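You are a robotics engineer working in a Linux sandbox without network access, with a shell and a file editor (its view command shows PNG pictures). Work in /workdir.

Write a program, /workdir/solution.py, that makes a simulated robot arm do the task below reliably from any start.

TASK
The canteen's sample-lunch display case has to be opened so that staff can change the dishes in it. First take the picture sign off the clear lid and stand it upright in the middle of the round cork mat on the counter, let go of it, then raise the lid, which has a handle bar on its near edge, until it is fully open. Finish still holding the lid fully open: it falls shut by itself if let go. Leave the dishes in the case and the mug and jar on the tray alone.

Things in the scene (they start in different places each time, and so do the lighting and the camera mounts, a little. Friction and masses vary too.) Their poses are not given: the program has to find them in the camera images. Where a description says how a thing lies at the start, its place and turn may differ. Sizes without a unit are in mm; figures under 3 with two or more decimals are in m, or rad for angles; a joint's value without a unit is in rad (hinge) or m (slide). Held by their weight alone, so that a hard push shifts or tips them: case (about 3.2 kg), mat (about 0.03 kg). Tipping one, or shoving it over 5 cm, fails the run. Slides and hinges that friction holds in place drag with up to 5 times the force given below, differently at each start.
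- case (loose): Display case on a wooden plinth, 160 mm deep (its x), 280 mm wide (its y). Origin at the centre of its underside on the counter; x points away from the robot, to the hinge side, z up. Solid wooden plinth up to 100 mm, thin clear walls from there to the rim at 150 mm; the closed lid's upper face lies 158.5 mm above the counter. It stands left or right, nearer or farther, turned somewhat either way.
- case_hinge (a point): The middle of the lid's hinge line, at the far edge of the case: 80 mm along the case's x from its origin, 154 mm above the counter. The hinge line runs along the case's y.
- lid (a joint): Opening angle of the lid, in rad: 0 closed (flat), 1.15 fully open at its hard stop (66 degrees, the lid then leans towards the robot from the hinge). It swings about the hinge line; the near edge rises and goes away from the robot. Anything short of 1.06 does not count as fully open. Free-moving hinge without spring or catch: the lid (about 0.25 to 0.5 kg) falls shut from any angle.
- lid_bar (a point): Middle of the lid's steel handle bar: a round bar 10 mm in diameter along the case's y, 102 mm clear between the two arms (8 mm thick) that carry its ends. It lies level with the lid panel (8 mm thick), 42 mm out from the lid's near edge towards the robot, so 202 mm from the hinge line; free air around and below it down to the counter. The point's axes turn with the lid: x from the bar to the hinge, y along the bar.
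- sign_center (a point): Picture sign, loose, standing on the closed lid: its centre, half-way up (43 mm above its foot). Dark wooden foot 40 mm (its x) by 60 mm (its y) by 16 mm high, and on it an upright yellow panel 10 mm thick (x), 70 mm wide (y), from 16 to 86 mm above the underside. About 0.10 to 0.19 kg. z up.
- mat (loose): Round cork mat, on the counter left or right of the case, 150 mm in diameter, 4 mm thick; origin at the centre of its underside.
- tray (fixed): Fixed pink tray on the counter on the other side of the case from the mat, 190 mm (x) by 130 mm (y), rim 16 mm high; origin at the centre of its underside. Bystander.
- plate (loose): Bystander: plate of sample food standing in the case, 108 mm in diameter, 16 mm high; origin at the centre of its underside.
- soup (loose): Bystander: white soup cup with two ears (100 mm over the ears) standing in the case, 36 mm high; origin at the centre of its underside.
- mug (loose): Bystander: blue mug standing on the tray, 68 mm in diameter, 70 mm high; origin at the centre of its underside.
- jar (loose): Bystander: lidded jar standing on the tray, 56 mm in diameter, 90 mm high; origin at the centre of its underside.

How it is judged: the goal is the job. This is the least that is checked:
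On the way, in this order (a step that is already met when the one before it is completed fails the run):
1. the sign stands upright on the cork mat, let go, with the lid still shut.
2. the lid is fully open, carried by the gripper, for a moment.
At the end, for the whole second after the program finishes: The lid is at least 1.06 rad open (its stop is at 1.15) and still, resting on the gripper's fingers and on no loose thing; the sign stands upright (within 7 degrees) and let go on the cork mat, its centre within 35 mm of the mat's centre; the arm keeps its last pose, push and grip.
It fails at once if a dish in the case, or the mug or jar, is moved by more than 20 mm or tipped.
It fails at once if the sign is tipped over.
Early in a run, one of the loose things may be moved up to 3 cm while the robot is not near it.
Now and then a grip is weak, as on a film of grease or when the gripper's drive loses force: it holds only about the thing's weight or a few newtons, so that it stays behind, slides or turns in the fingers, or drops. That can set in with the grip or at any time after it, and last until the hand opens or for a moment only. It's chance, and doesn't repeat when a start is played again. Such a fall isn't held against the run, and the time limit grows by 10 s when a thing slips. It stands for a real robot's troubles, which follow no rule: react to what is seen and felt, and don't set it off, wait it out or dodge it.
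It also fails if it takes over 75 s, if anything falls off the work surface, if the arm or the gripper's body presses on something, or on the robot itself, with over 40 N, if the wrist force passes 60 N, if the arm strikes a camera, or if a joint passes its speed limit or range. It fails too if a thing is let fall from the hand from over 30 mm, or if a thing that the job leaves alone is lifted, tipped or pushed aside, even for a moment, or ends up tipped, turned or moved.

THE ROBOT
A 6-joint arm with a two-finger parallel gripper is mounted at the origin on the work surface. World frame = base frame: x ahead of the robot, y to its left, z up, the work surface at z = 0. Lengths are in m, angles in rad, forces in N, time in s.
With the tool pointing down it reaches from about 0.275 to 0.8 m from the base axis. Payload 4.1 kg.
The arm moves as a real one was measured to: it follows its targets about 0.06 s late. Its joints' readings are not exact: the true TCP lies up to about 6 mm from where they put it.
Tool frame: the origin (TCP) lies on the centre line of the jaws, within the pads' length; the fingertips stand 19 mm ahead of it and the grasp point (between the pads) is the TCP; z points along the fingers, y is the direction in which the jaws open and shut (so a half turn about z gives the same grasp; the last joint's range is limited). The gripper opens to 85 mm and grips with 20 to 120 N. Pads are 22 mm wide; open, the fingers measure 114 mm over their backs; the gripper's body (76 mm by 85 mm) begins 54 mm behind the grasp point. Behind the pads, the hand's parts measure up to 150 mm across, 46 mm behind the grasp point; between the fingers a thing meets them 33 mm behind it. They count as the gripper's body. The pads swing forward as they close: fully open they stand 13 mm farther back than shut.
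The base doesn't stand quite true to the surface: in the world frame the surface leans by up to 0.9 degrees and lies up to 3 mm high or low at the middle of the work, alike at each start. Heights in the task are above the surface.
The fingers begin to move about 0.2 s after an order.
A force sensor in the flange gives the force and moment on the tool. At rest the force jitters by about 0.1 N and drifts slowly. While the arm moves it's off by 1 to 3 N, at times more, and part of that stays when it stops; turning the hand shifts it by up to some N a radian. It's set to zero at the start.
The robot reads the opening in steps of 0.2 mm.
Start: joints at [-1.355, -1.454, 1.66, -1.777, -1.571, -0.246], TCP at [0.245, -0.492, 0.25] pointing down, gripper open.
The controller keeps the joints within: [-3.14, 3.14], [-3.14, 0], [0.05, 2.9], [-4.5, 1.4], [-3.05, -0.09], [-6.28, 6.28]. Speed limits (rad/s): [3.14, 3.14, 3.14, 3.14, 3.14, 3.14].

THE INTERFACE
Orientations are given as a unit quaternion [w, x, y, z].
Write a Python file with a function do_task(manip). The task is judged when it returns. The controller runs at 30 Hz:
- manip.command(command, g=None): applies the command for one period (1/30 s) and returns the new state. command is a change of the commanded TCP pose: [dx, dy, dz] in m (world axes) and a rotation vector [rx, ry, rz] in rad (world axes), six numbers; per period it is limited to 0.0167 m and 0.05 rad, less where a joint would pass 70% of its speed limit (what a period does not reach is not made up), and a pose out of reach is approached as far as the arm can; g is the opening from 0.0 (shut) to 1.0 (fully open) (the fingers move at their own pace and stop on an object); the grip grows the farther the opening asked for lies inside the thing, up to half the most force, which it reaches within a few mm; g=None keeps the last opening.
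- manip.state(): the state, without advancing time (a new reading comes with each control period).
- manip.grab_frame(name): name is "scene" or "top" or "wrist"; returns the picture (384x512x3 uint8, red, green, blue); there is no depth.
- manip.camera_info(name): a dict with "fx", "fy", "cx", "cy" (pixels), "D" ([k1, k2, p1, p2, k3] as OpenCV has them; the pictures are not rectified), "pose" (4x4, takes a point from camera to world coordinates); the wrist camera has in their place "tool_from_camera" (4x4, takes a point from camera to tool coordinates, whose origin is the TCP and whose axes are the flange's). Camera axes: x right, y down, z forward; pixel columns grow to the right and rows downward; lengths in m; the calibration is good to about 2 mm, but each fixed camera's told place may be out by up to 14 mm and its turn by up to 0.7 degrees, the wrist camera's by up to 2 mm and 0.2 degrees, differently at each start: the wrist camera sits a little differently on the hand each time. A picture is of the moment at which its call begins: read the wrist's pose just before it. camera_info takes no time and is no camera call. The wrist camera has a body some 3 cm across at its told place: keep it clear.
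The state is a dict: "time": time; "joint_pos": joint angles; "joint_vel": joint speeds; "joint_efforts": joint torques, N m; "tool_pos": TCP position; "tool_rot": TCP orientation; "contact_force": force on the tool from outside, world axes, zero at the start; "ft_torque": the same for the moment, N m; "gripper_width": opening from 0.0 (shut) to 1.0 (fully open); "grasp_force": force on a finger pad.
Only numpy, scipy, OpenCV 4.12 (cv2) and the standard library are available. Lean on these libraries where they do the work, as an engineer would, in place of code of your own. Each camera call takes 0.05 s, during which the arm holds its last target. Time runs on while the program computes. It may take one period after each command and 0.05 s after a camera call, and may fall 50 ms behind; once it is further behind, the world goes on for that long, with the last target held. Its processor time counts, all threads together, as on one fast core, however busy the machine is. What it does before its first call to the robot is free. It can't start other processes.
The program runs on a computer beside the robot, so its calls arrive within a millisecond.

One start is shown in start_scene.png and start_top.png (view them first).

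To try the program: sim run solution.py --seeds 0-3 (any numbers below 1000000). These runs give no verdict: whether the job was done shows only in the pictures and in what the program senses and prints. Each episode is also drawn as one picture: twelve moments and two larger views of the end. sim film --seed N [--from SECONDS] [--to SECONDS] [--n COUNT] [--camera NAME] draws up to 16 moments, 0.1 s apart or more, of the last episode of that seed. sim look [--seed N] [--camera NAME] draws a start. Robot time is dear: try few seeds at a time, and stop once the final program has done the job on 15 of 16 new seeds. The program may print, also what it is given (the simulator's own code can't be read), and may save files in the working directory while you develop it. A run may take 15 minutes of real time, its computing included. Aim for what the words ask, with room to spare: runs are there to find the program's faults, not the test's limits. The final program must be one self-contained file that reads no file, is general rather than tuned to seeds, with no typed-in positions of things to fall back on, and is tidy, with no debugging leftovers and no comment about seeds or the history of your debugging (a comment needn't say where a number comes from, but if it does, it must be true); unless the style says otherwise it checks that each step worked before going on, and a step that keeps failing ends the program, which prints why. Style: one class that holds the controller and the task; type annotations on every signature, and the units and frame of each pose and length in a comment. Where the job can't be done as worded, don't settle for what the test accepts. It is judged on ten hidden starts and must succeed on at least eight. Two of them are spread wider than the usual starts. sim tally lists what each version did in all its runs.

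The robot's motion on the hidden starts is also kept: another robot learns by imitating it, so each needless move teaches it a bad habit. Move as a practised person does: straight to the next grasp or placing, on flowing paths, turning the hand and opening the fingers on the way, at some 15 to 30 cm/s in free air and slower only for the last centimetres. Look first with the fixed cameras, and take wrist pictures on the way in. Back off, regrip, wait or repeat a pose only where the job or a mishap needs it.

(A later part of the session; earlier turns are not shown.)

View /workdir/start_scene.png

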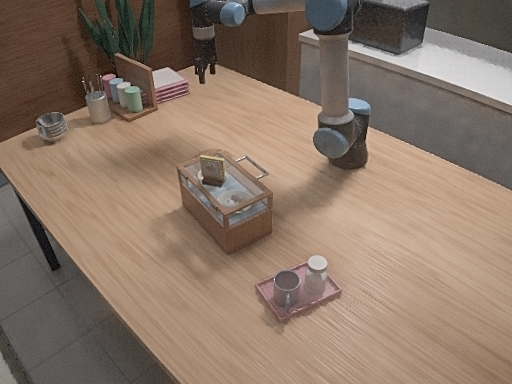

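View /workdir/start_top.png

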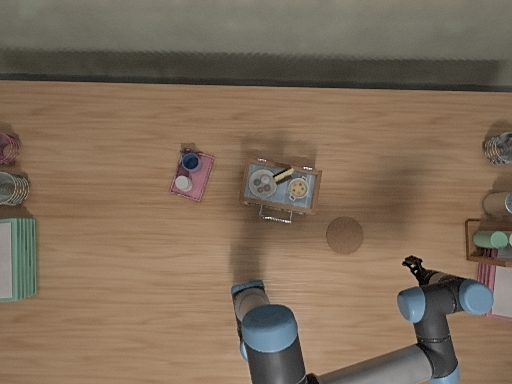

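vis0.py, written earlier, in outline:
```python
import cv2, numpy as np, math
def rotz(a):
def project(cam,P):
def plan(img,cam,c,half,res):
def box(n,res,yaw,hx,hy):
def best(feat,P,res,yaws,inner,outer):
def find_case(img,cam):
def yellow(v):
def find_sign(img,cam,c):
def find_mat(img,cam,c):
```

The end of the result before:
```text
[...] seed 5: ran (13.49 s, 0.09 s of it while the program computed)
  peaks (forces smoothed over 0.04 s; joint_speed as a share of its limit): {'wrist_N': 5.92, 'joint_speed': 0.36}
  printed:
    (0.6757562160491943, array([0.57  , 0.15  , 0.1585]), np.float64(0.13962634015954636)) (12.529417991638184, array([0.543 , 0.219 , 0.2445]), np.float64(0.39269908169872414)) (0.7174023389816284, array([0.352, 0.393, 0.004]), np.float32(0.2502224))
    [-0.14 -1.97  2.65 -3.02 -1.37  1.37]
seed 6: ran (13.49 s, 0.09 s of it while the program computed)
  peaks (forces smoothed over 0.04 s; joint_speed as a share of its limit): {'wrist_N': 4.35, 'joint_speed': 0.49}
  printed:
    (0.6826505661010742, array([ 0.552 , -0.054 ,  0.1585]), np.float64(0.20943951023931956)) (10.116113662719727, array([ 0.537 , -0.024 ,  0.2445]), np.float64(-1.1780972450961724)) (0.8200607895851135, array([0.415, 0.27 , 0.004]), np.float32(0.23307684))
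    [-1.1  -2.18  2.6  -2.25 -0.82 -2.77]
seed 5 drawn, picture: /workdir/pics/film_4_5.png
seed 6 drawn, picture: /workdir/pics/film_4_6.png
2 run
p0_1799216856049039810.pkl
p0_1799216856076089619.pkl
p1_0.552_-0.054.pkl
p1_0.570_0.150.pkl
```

```bash
cd /workdir; python3 -c "
import cv2,numpy as np,pickle,glob
for j,f in enumerate(sorted(glob.glob('d/p1_*'))):
    d=pickle.load(open(f,'rb')); im=[x[1][...,::-1] for x in d['frames']]; print(len(im)); im+=[im[0]*0]*4
    cv2.imwrite(f'm{j}.png',np.vstack([np.hstack(im[i*4:i*4+4]) for i in range(5)]))
np.set_printoptions(precision=2,suppress=True,linewidth=200)
for p,q,s in d['log'][::6]: print('%.2f'%s['time'],(s['tool_pos']-p)*1000,s['contact_force'],s['ft_torque'],'%.3f %.1f'%(s['gripper_width'],s['grasp_force']))
"
```

View /workdir/m0.png

View /workdir/m1.png

View /workdir/pics/film_4_6.png

```text
19
19
0.17 [-0.11 -0.3  -0.05] [ 0.01 -0.35  0.05] [-0.02  0.    0.  ] 1.000 0.0
0.38 [-2.46 -5.69 -0.9 ] [-0.03 -0.69  0.43] [-0.1   0.03 -0.01] 0.960 0.0
0.57 [ -4.35 -10.29  -1.44] [-0.43 -1.51 -0.46] [-0.12  0.04  0.  ] 0.634 0.0
0.78 [ -5.81 -13.94  -1.91] [-0.28 -0.82 -1.09] [-0.09  0.02 -0.01] 0.450 0.0
0.97 [ -6.92 -16.7   -2.23] [-1.02  1.05  0.75] [-0.03 -0.   -0.  ] 0.450 0.0
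1.18 [ -7.63 -18.52  -2.42] [-0.15  0.13  1.45] [-0.04 -0.01 -0.01] 0.450 0.0
1.38 [ -7.98 -19.42  -2.49] [ 0.89 -1.15 -0.46] [-0.05 -0.03 -0.  ] 0.450 0.0
1.57 [ -7.99 -19.42  -2.46] [ 0.68 -0.1  -0.41] [-0.01 -0.01 -0.01] 0.450 0.0
1.82 [ -7.61 -18.31  -2.47] [ 0.34 -2.07 -0.66] [-0.19  0.08 -0.02] 0.450 0.0
2.08 [ -4.43 -10.35  -1.42] [-1.61 -6.43  0.54] [-0.83  0.3  -0.01] 0.450 0.0
2.27 [ -5.74 -13.88  -1.75] [-0.02 -0.13 -0.27] [ 0.02 -0.04 -0.04] 0.450 0.0
2.52 [ -4.23 -10.24  -1.25] [ 0.47 -0.62 -0.31] [ 0.02 -0.03 -0.01] 0.450 0.0
2.77 [-2.28 -5.35 -0.78] [ 0.92 -0.63  0.02] [-0.01 -0.02 -0.01] 0.450 0.0
3.02 [0.04 0.15 0.21] [ 0.56 -0.19  0.19] [ 0.   -0.04 -0.02] 0.450 0.0
3.23 [0.06 0.02 4.52] [ 0.61 -0.45  1.51] [-0.02 -0.03 -0.03] 0.450 0.0
3.48 [-0.18 -0.04  3.35] [-0.14 -0.31  0.84] [-0.03 -0.02 -0.02] 0.450 0.0
3.67 [-0.05 -0.    4.23] [ 0.3   0.67 -0.66] [ 0.   -0.03 -0.01] 0.450 0.0
3.92 [-0.07 -0.   -0.65] [ 0.03 -0.21 -0.11] [ 0.   -0.01 -0.01] 0.450 0.0
4.12 [-0.02  0.01 -3.16] [ 0.04  0.01 -0.05] [-0.03 -0.   -0.02] 0.450 0.0
4.33 [ 0.99 -0.88  0.12] [ 0.75 -0.42  0.06] [-0.05 -0.06  0.  ] 0.450 0.0
4.53 [ 2.51 -2.32 -0.01] [ 0.27 -0.7   0.35] [-0.08 -0.06 -0.02] 0.450 0.0
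4.72 [ 3.78 -3.45  0.05] [ 0.88 -0.43  0.11] [-0.06 -0.07 -0.04] 0.450 0.0
4.92 [ 4.71 -4.29  0.1 ] [ 0.42  0.22 -0.91] [-0.02 -0.04  0.  ] 0.450 0.0
5.12 [ 5.32 -4.86  0.1 ] [1.64 0.16 0.38] [-0.06 -0.03 -0.02] 0.450 0.0
5.38 [ 5.71 -5.19  0.08] [ 0.35  0.28 -0.4 ] [-0.02 -0.06 -0.02] 0.450 0.0
5.58 [ 5.62 -5.13  0.12] [ 1.89 -0.25 -0.45] [-0.02 -0.04 -0.06] 0.450 0.0
5.83 [ 5.32 -4.8   0.12] [ 1.2  -0.97  1.48] [-0.04 -0.1  -0.04] 0.450 0.0
6.03 [ 4.65 -4.24  0.12] [ 0.74 -0.5  -0.27] [-0.   -0.04 -0.04] 0.450 0.0
6.28 [ 2.21 -2.03  0.11] [ 2.19 -1.07 -0.26] [-0.2  -0.24 -0.03] 0.450 0.0
6.47 [ 2.43 -2.22  0.07] [ 1.21 -0.33 -0.34] [ 0.01 -0.07 -0.05] 0.450 0.0
6.67 [ 0.82 -0.76  0.03] [ 1.44 -0.29  0.35] [-0.01 -0.06 -0.05] 0.450 0.0
6.92 [0.08 0.1  3.77] [ 0.92 -0.05  0.64] [-0.01 -0.08 -0.03] 0.450 0.0
7.12 [0.08 0.06 7.69] [ 0.3  -0.66  1.02] [-0.02 -0.07 -0.02] 0.450 0.0
7.33 [-0.01 -0.01  7.44] [ 0.91 -0.07  0.8 ] [-0.   -0.05 -0.02] 0.450 0.0
7.53 [-0.12 -0.09  3.25] [ 0.55 -0.31 -0.16] [ 0.   -0.05 -0.  ] 0.450 0.0
7.78 [-0.11  1.86 -0.35] [1.08 0.75 0.27] [ 0.08 -0.05 -0.01] 0.450 0.0
7.97 [-0.29  5.01 -0.62] [ 1.38  1.07 -0.06] [ 0.05  0.02 -0.02] 0.401 0.0
8.18 [-0.49  7.31 -0.88] [ 0.62  0.08 -0.08] [0.   0.16 0.01] 0.401 0.0
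8.38 [-0.61  8.83 -1.01] [ 0.32 -0.35 -1.13] [-0.05  0.37 -0.01] 0.401 0.0
8.57 [-0.67  9.58 -1.08] [0.64 1.38 0.01] [-0.06  0.59  0.03] 0.401 0.0
8.82 [-0.57  9.67 -1.  ] [-0.82  0.81  0.01] [-0.08  0.76  0.03] 0.401 0.0
9.03 [-0.66  8.8  -1.02] [-2.48  0.08 -0.21] [-0.15  0.97  0.05] 0.401 0.0
9.28 [-0.48  4.4  -0.71] [-1.88  1.47 -0.85] [0.05 1.09 0.22] 0.401 0.0
9.47 [-0.41  4.92 -0.65] [-3.21 -0.97 -1.04] [-0.21  1.23  0.04] 0.401 0.0
9.68 [-0.16  1.65 -0.25] [-2.51 -0.63 -1.01] [-0.24  1.29  0.04] 0.401 0.0
9.93 [-1.35 -0.24  1.55] [-2.88 -0.06 -0.7 ] [-0.22  1.29  0.05] 0.401 0.0
10.12 [-2.9  -0.42  3.12] [-2.85 -0.36 -0.8 ] [-0.21  1.3   0.04] 0.401 0.0
10.38 [-2.9  -0.4   3.09] [-3.19 -0.75 -1.14] [-0.21  1.27  0.06] 0.401 0.0
10.57 [-1.37 -0.18  1.17] [-2.57 -0.77 -1.75] [-0.21  1.3   0.03] 0.401 0.0
10.82 [-0.01  0.01 -0.05] [-2.88 -0.62 -0.88] [-0.21  1.26  0.03] 0.401 0.0
11.03 [-0.02 -0.   -0.02] [-2.88 -0.49 -0.95] [-0.21  1.25  0.05] 0.401 0.0
11.28 [-0.01  0.01 -0.01] [-2.31 -0.62 -0.83] [-0.19  1.26  0.04] 0.401 0.0
11.47 [-0.    0.    0.01] [-2.97 -0.5  -0.93] [-0.21  1.26  0.04] 0.185 0.0
11.68 [-0.   -0.01  0.  ] [-2.81 -0.67 -0.78] [-0.21  1.24  0.07] 0.000 0.0
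11.88 [-0.01 -0.   -0.02] [-2.66 -0.79 -0.92] [-0.19  1.28  0.04] 0.000 0.0
12.07 [-0.02  0.01 -0.02] [-2.78 -0.5  -0.88] [-0.18  1.25  0.06] 0.000 0.0
```

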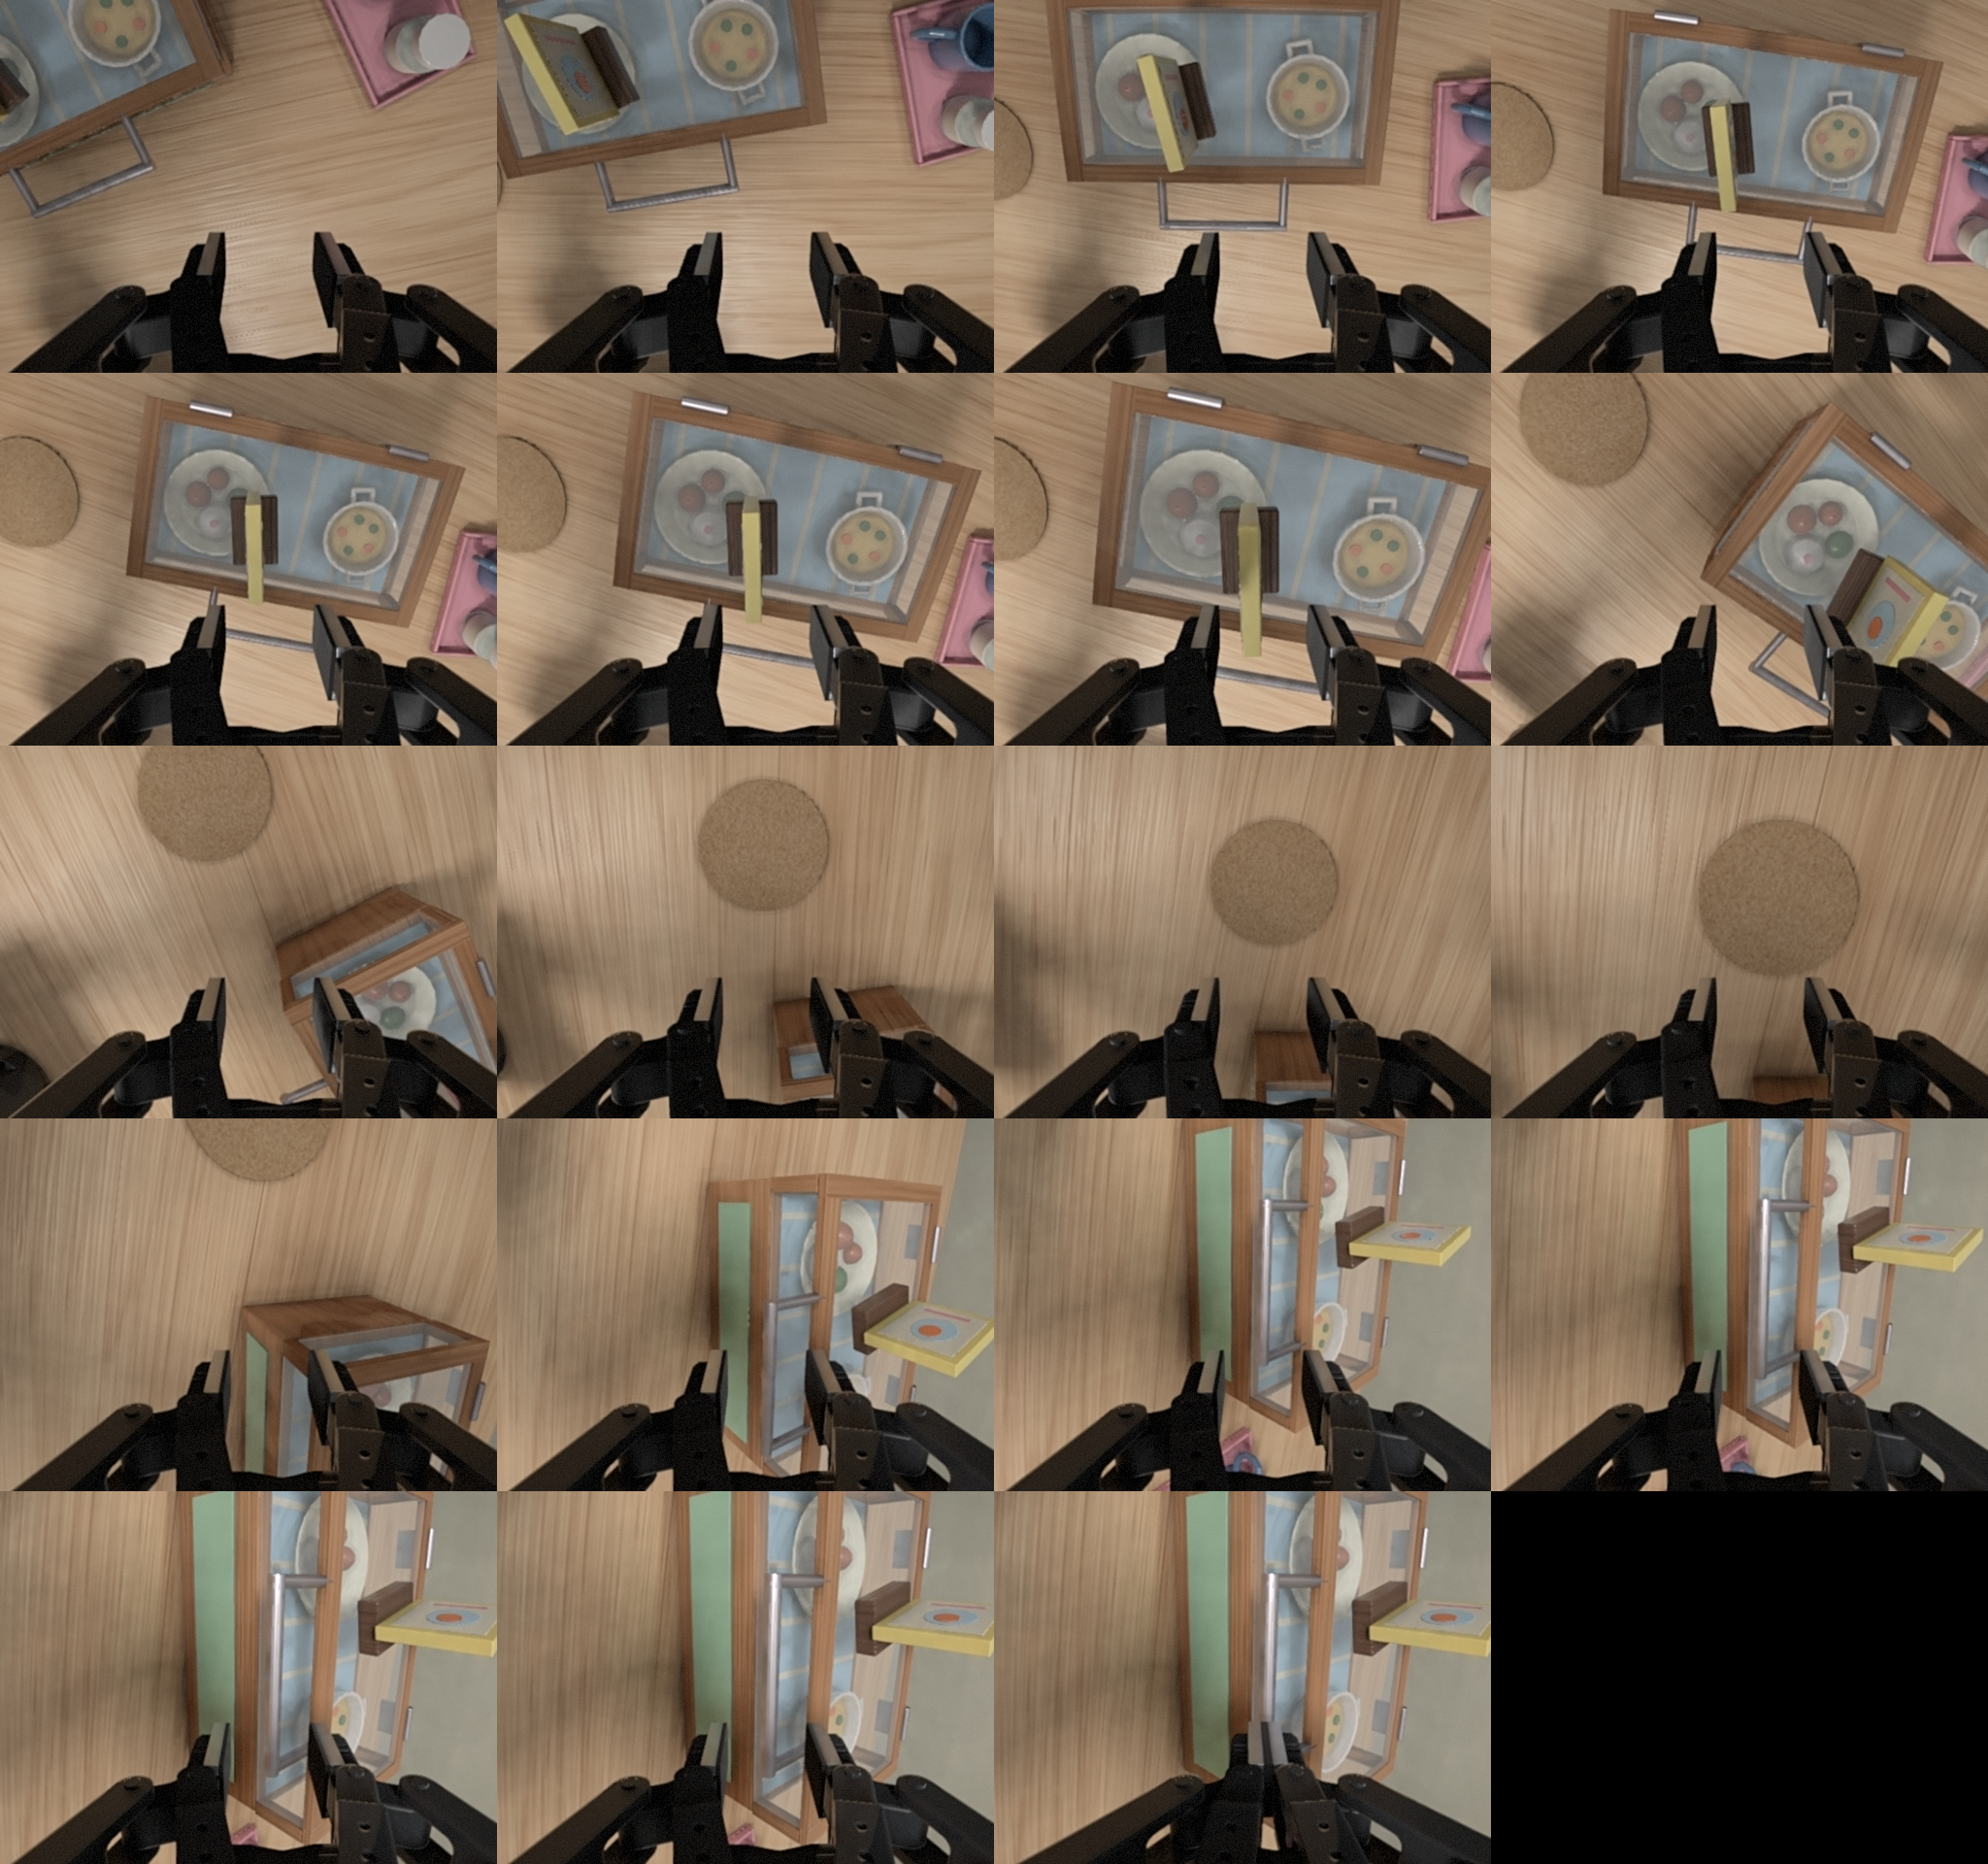

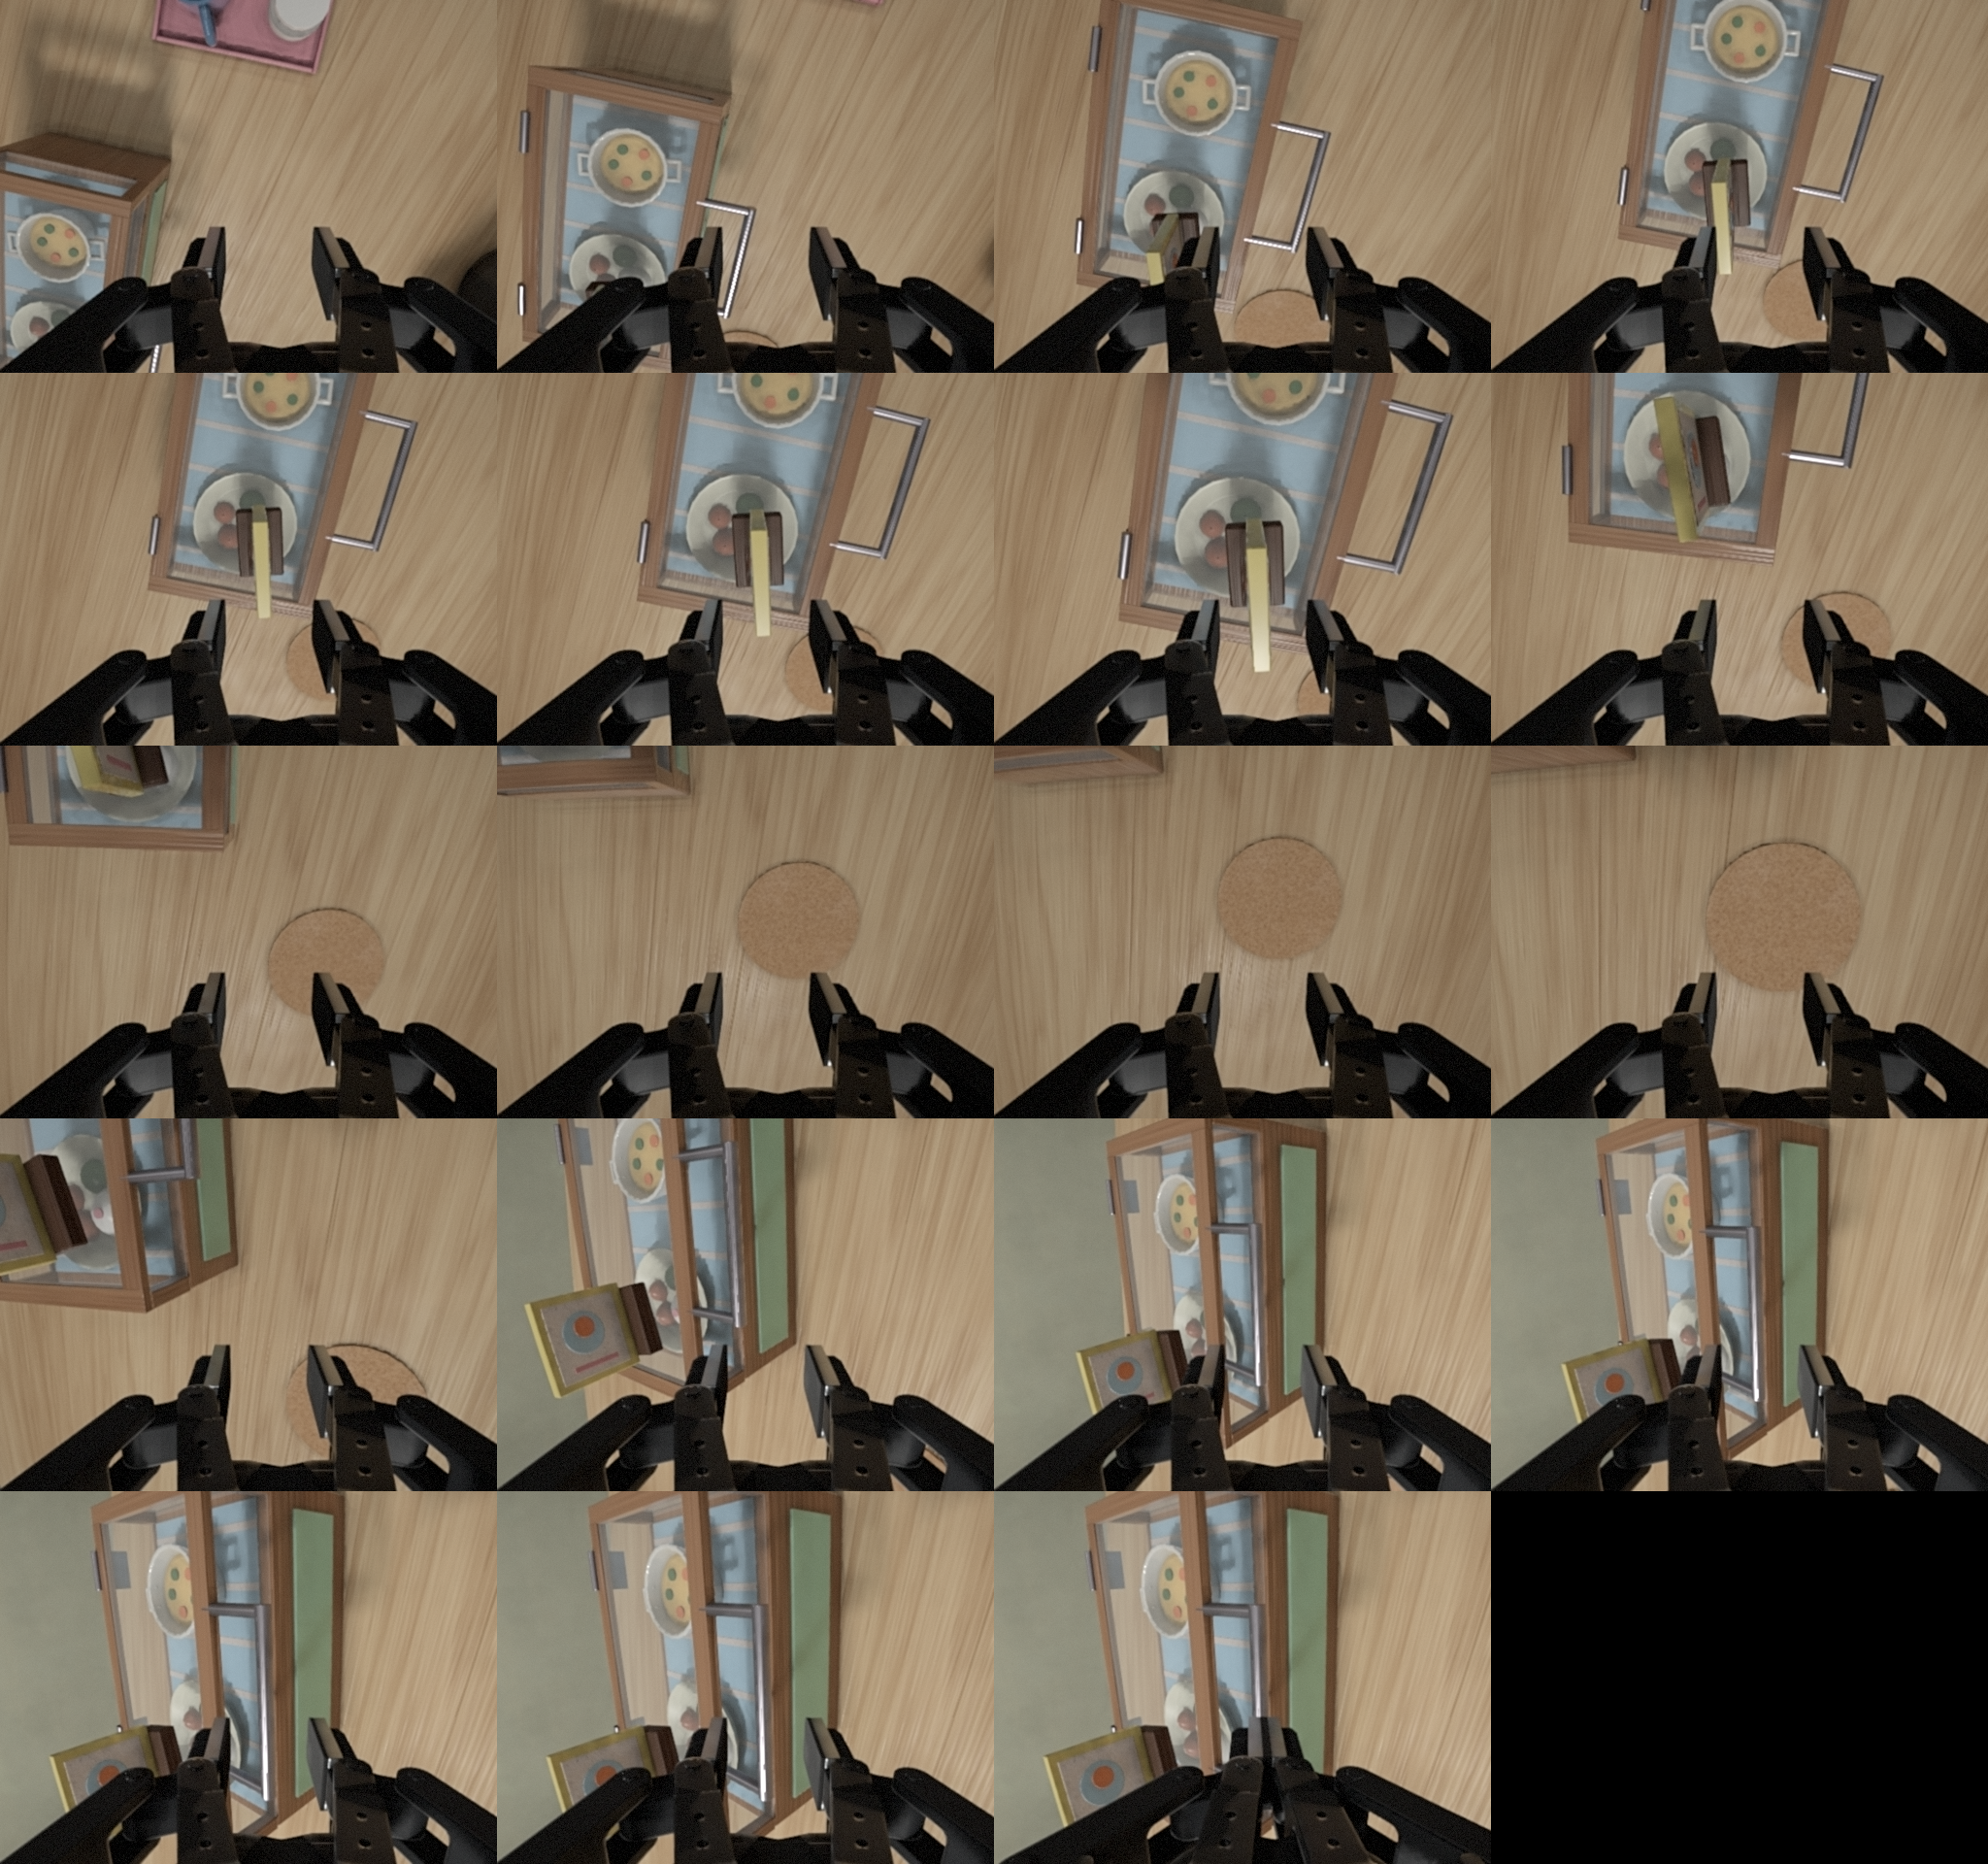

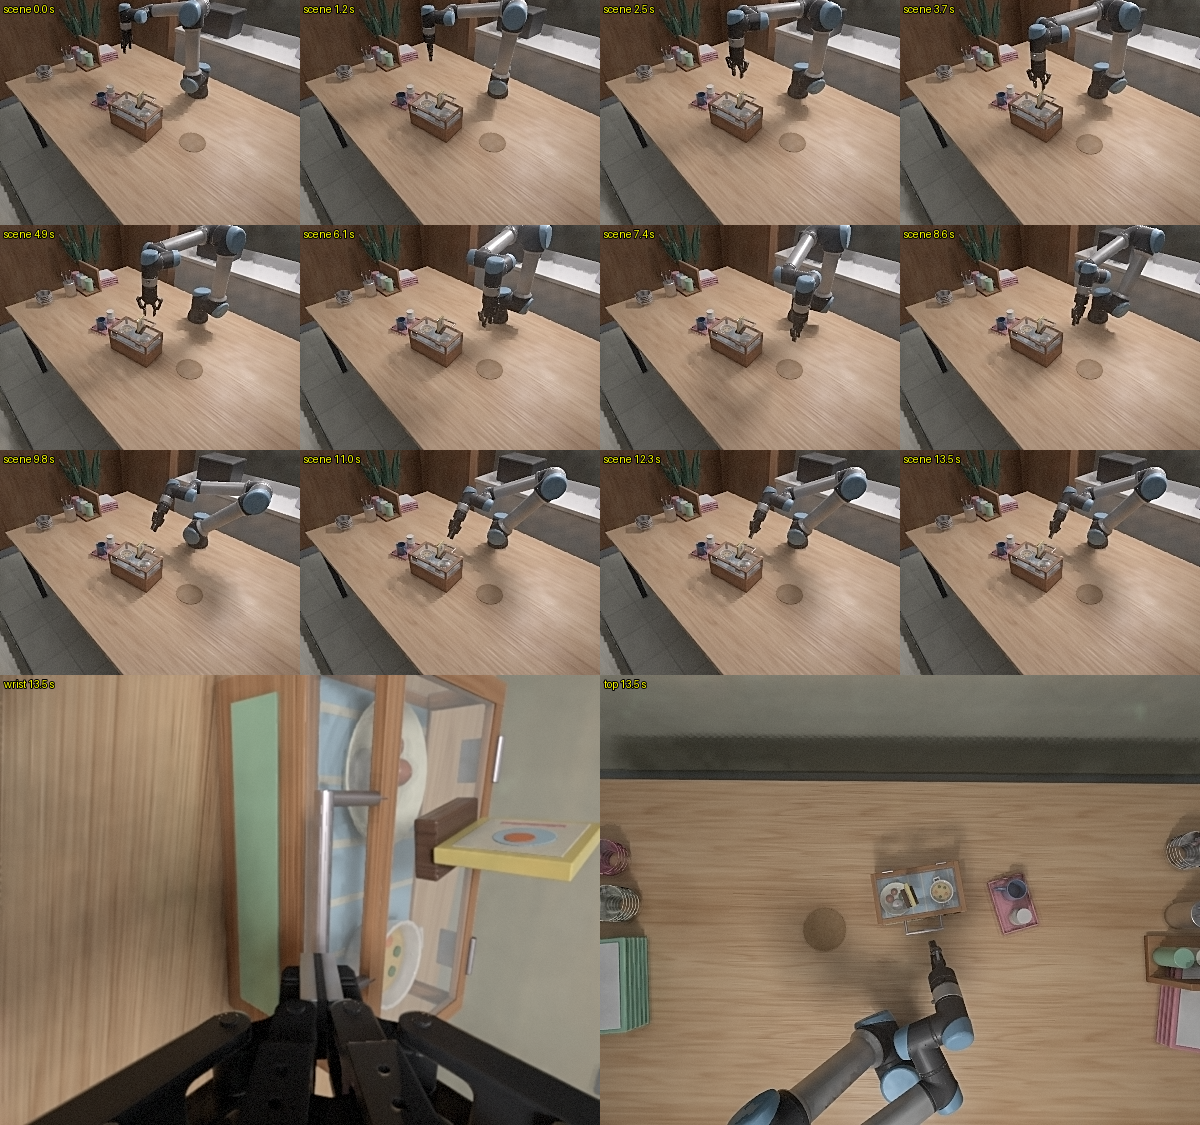

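```bash
cd /workdir; cat > geo.py <<'E'
import pickle,glob,cv2,numpy as np
from vis0 import *
from scipy.spatial.transform import Rotation as Ro
def wcam(d,s):
    T=np.eye(4);T[:3,:3]=Ro.from_quat(s['tool_rot'],scalar_first=True).as_matrix();T[:3,3]=s['tool_pos']
    c=dict(d['wi']);c['pose']=T@c['tool_from_camera'];return c
if __name__=='__main__':
  out=[]
  for f,ks in zip(sorted(glob.glob('d/p1_*')),((2,4,15),(2,4,15))):
    d=pickle.load(open(f,'rb'))
    row=[]
    for k in ks:
        s,im=d['frames'][k];cam=wcam(d,s)
        X,Y=np.meshgrid(np.arange(-150,110,.4)/1e3,np.arange(-170,170,.4)/1e3)
        P=np.stack([X,Y,0*X],-1)@rotz(d['c'][2]).T+d['c'][1]
        o=cv2.remap(im,project(cam,P).astype(np.float32),None,cv2.INTER_CUBIC)[...,::-1].copy()
        row.append(o)
    out.append(np.hstack(row))
  cv2.imwrite('m.png',np.vstack(out))
E
python3 geo.py
```

View /workdir/m.png

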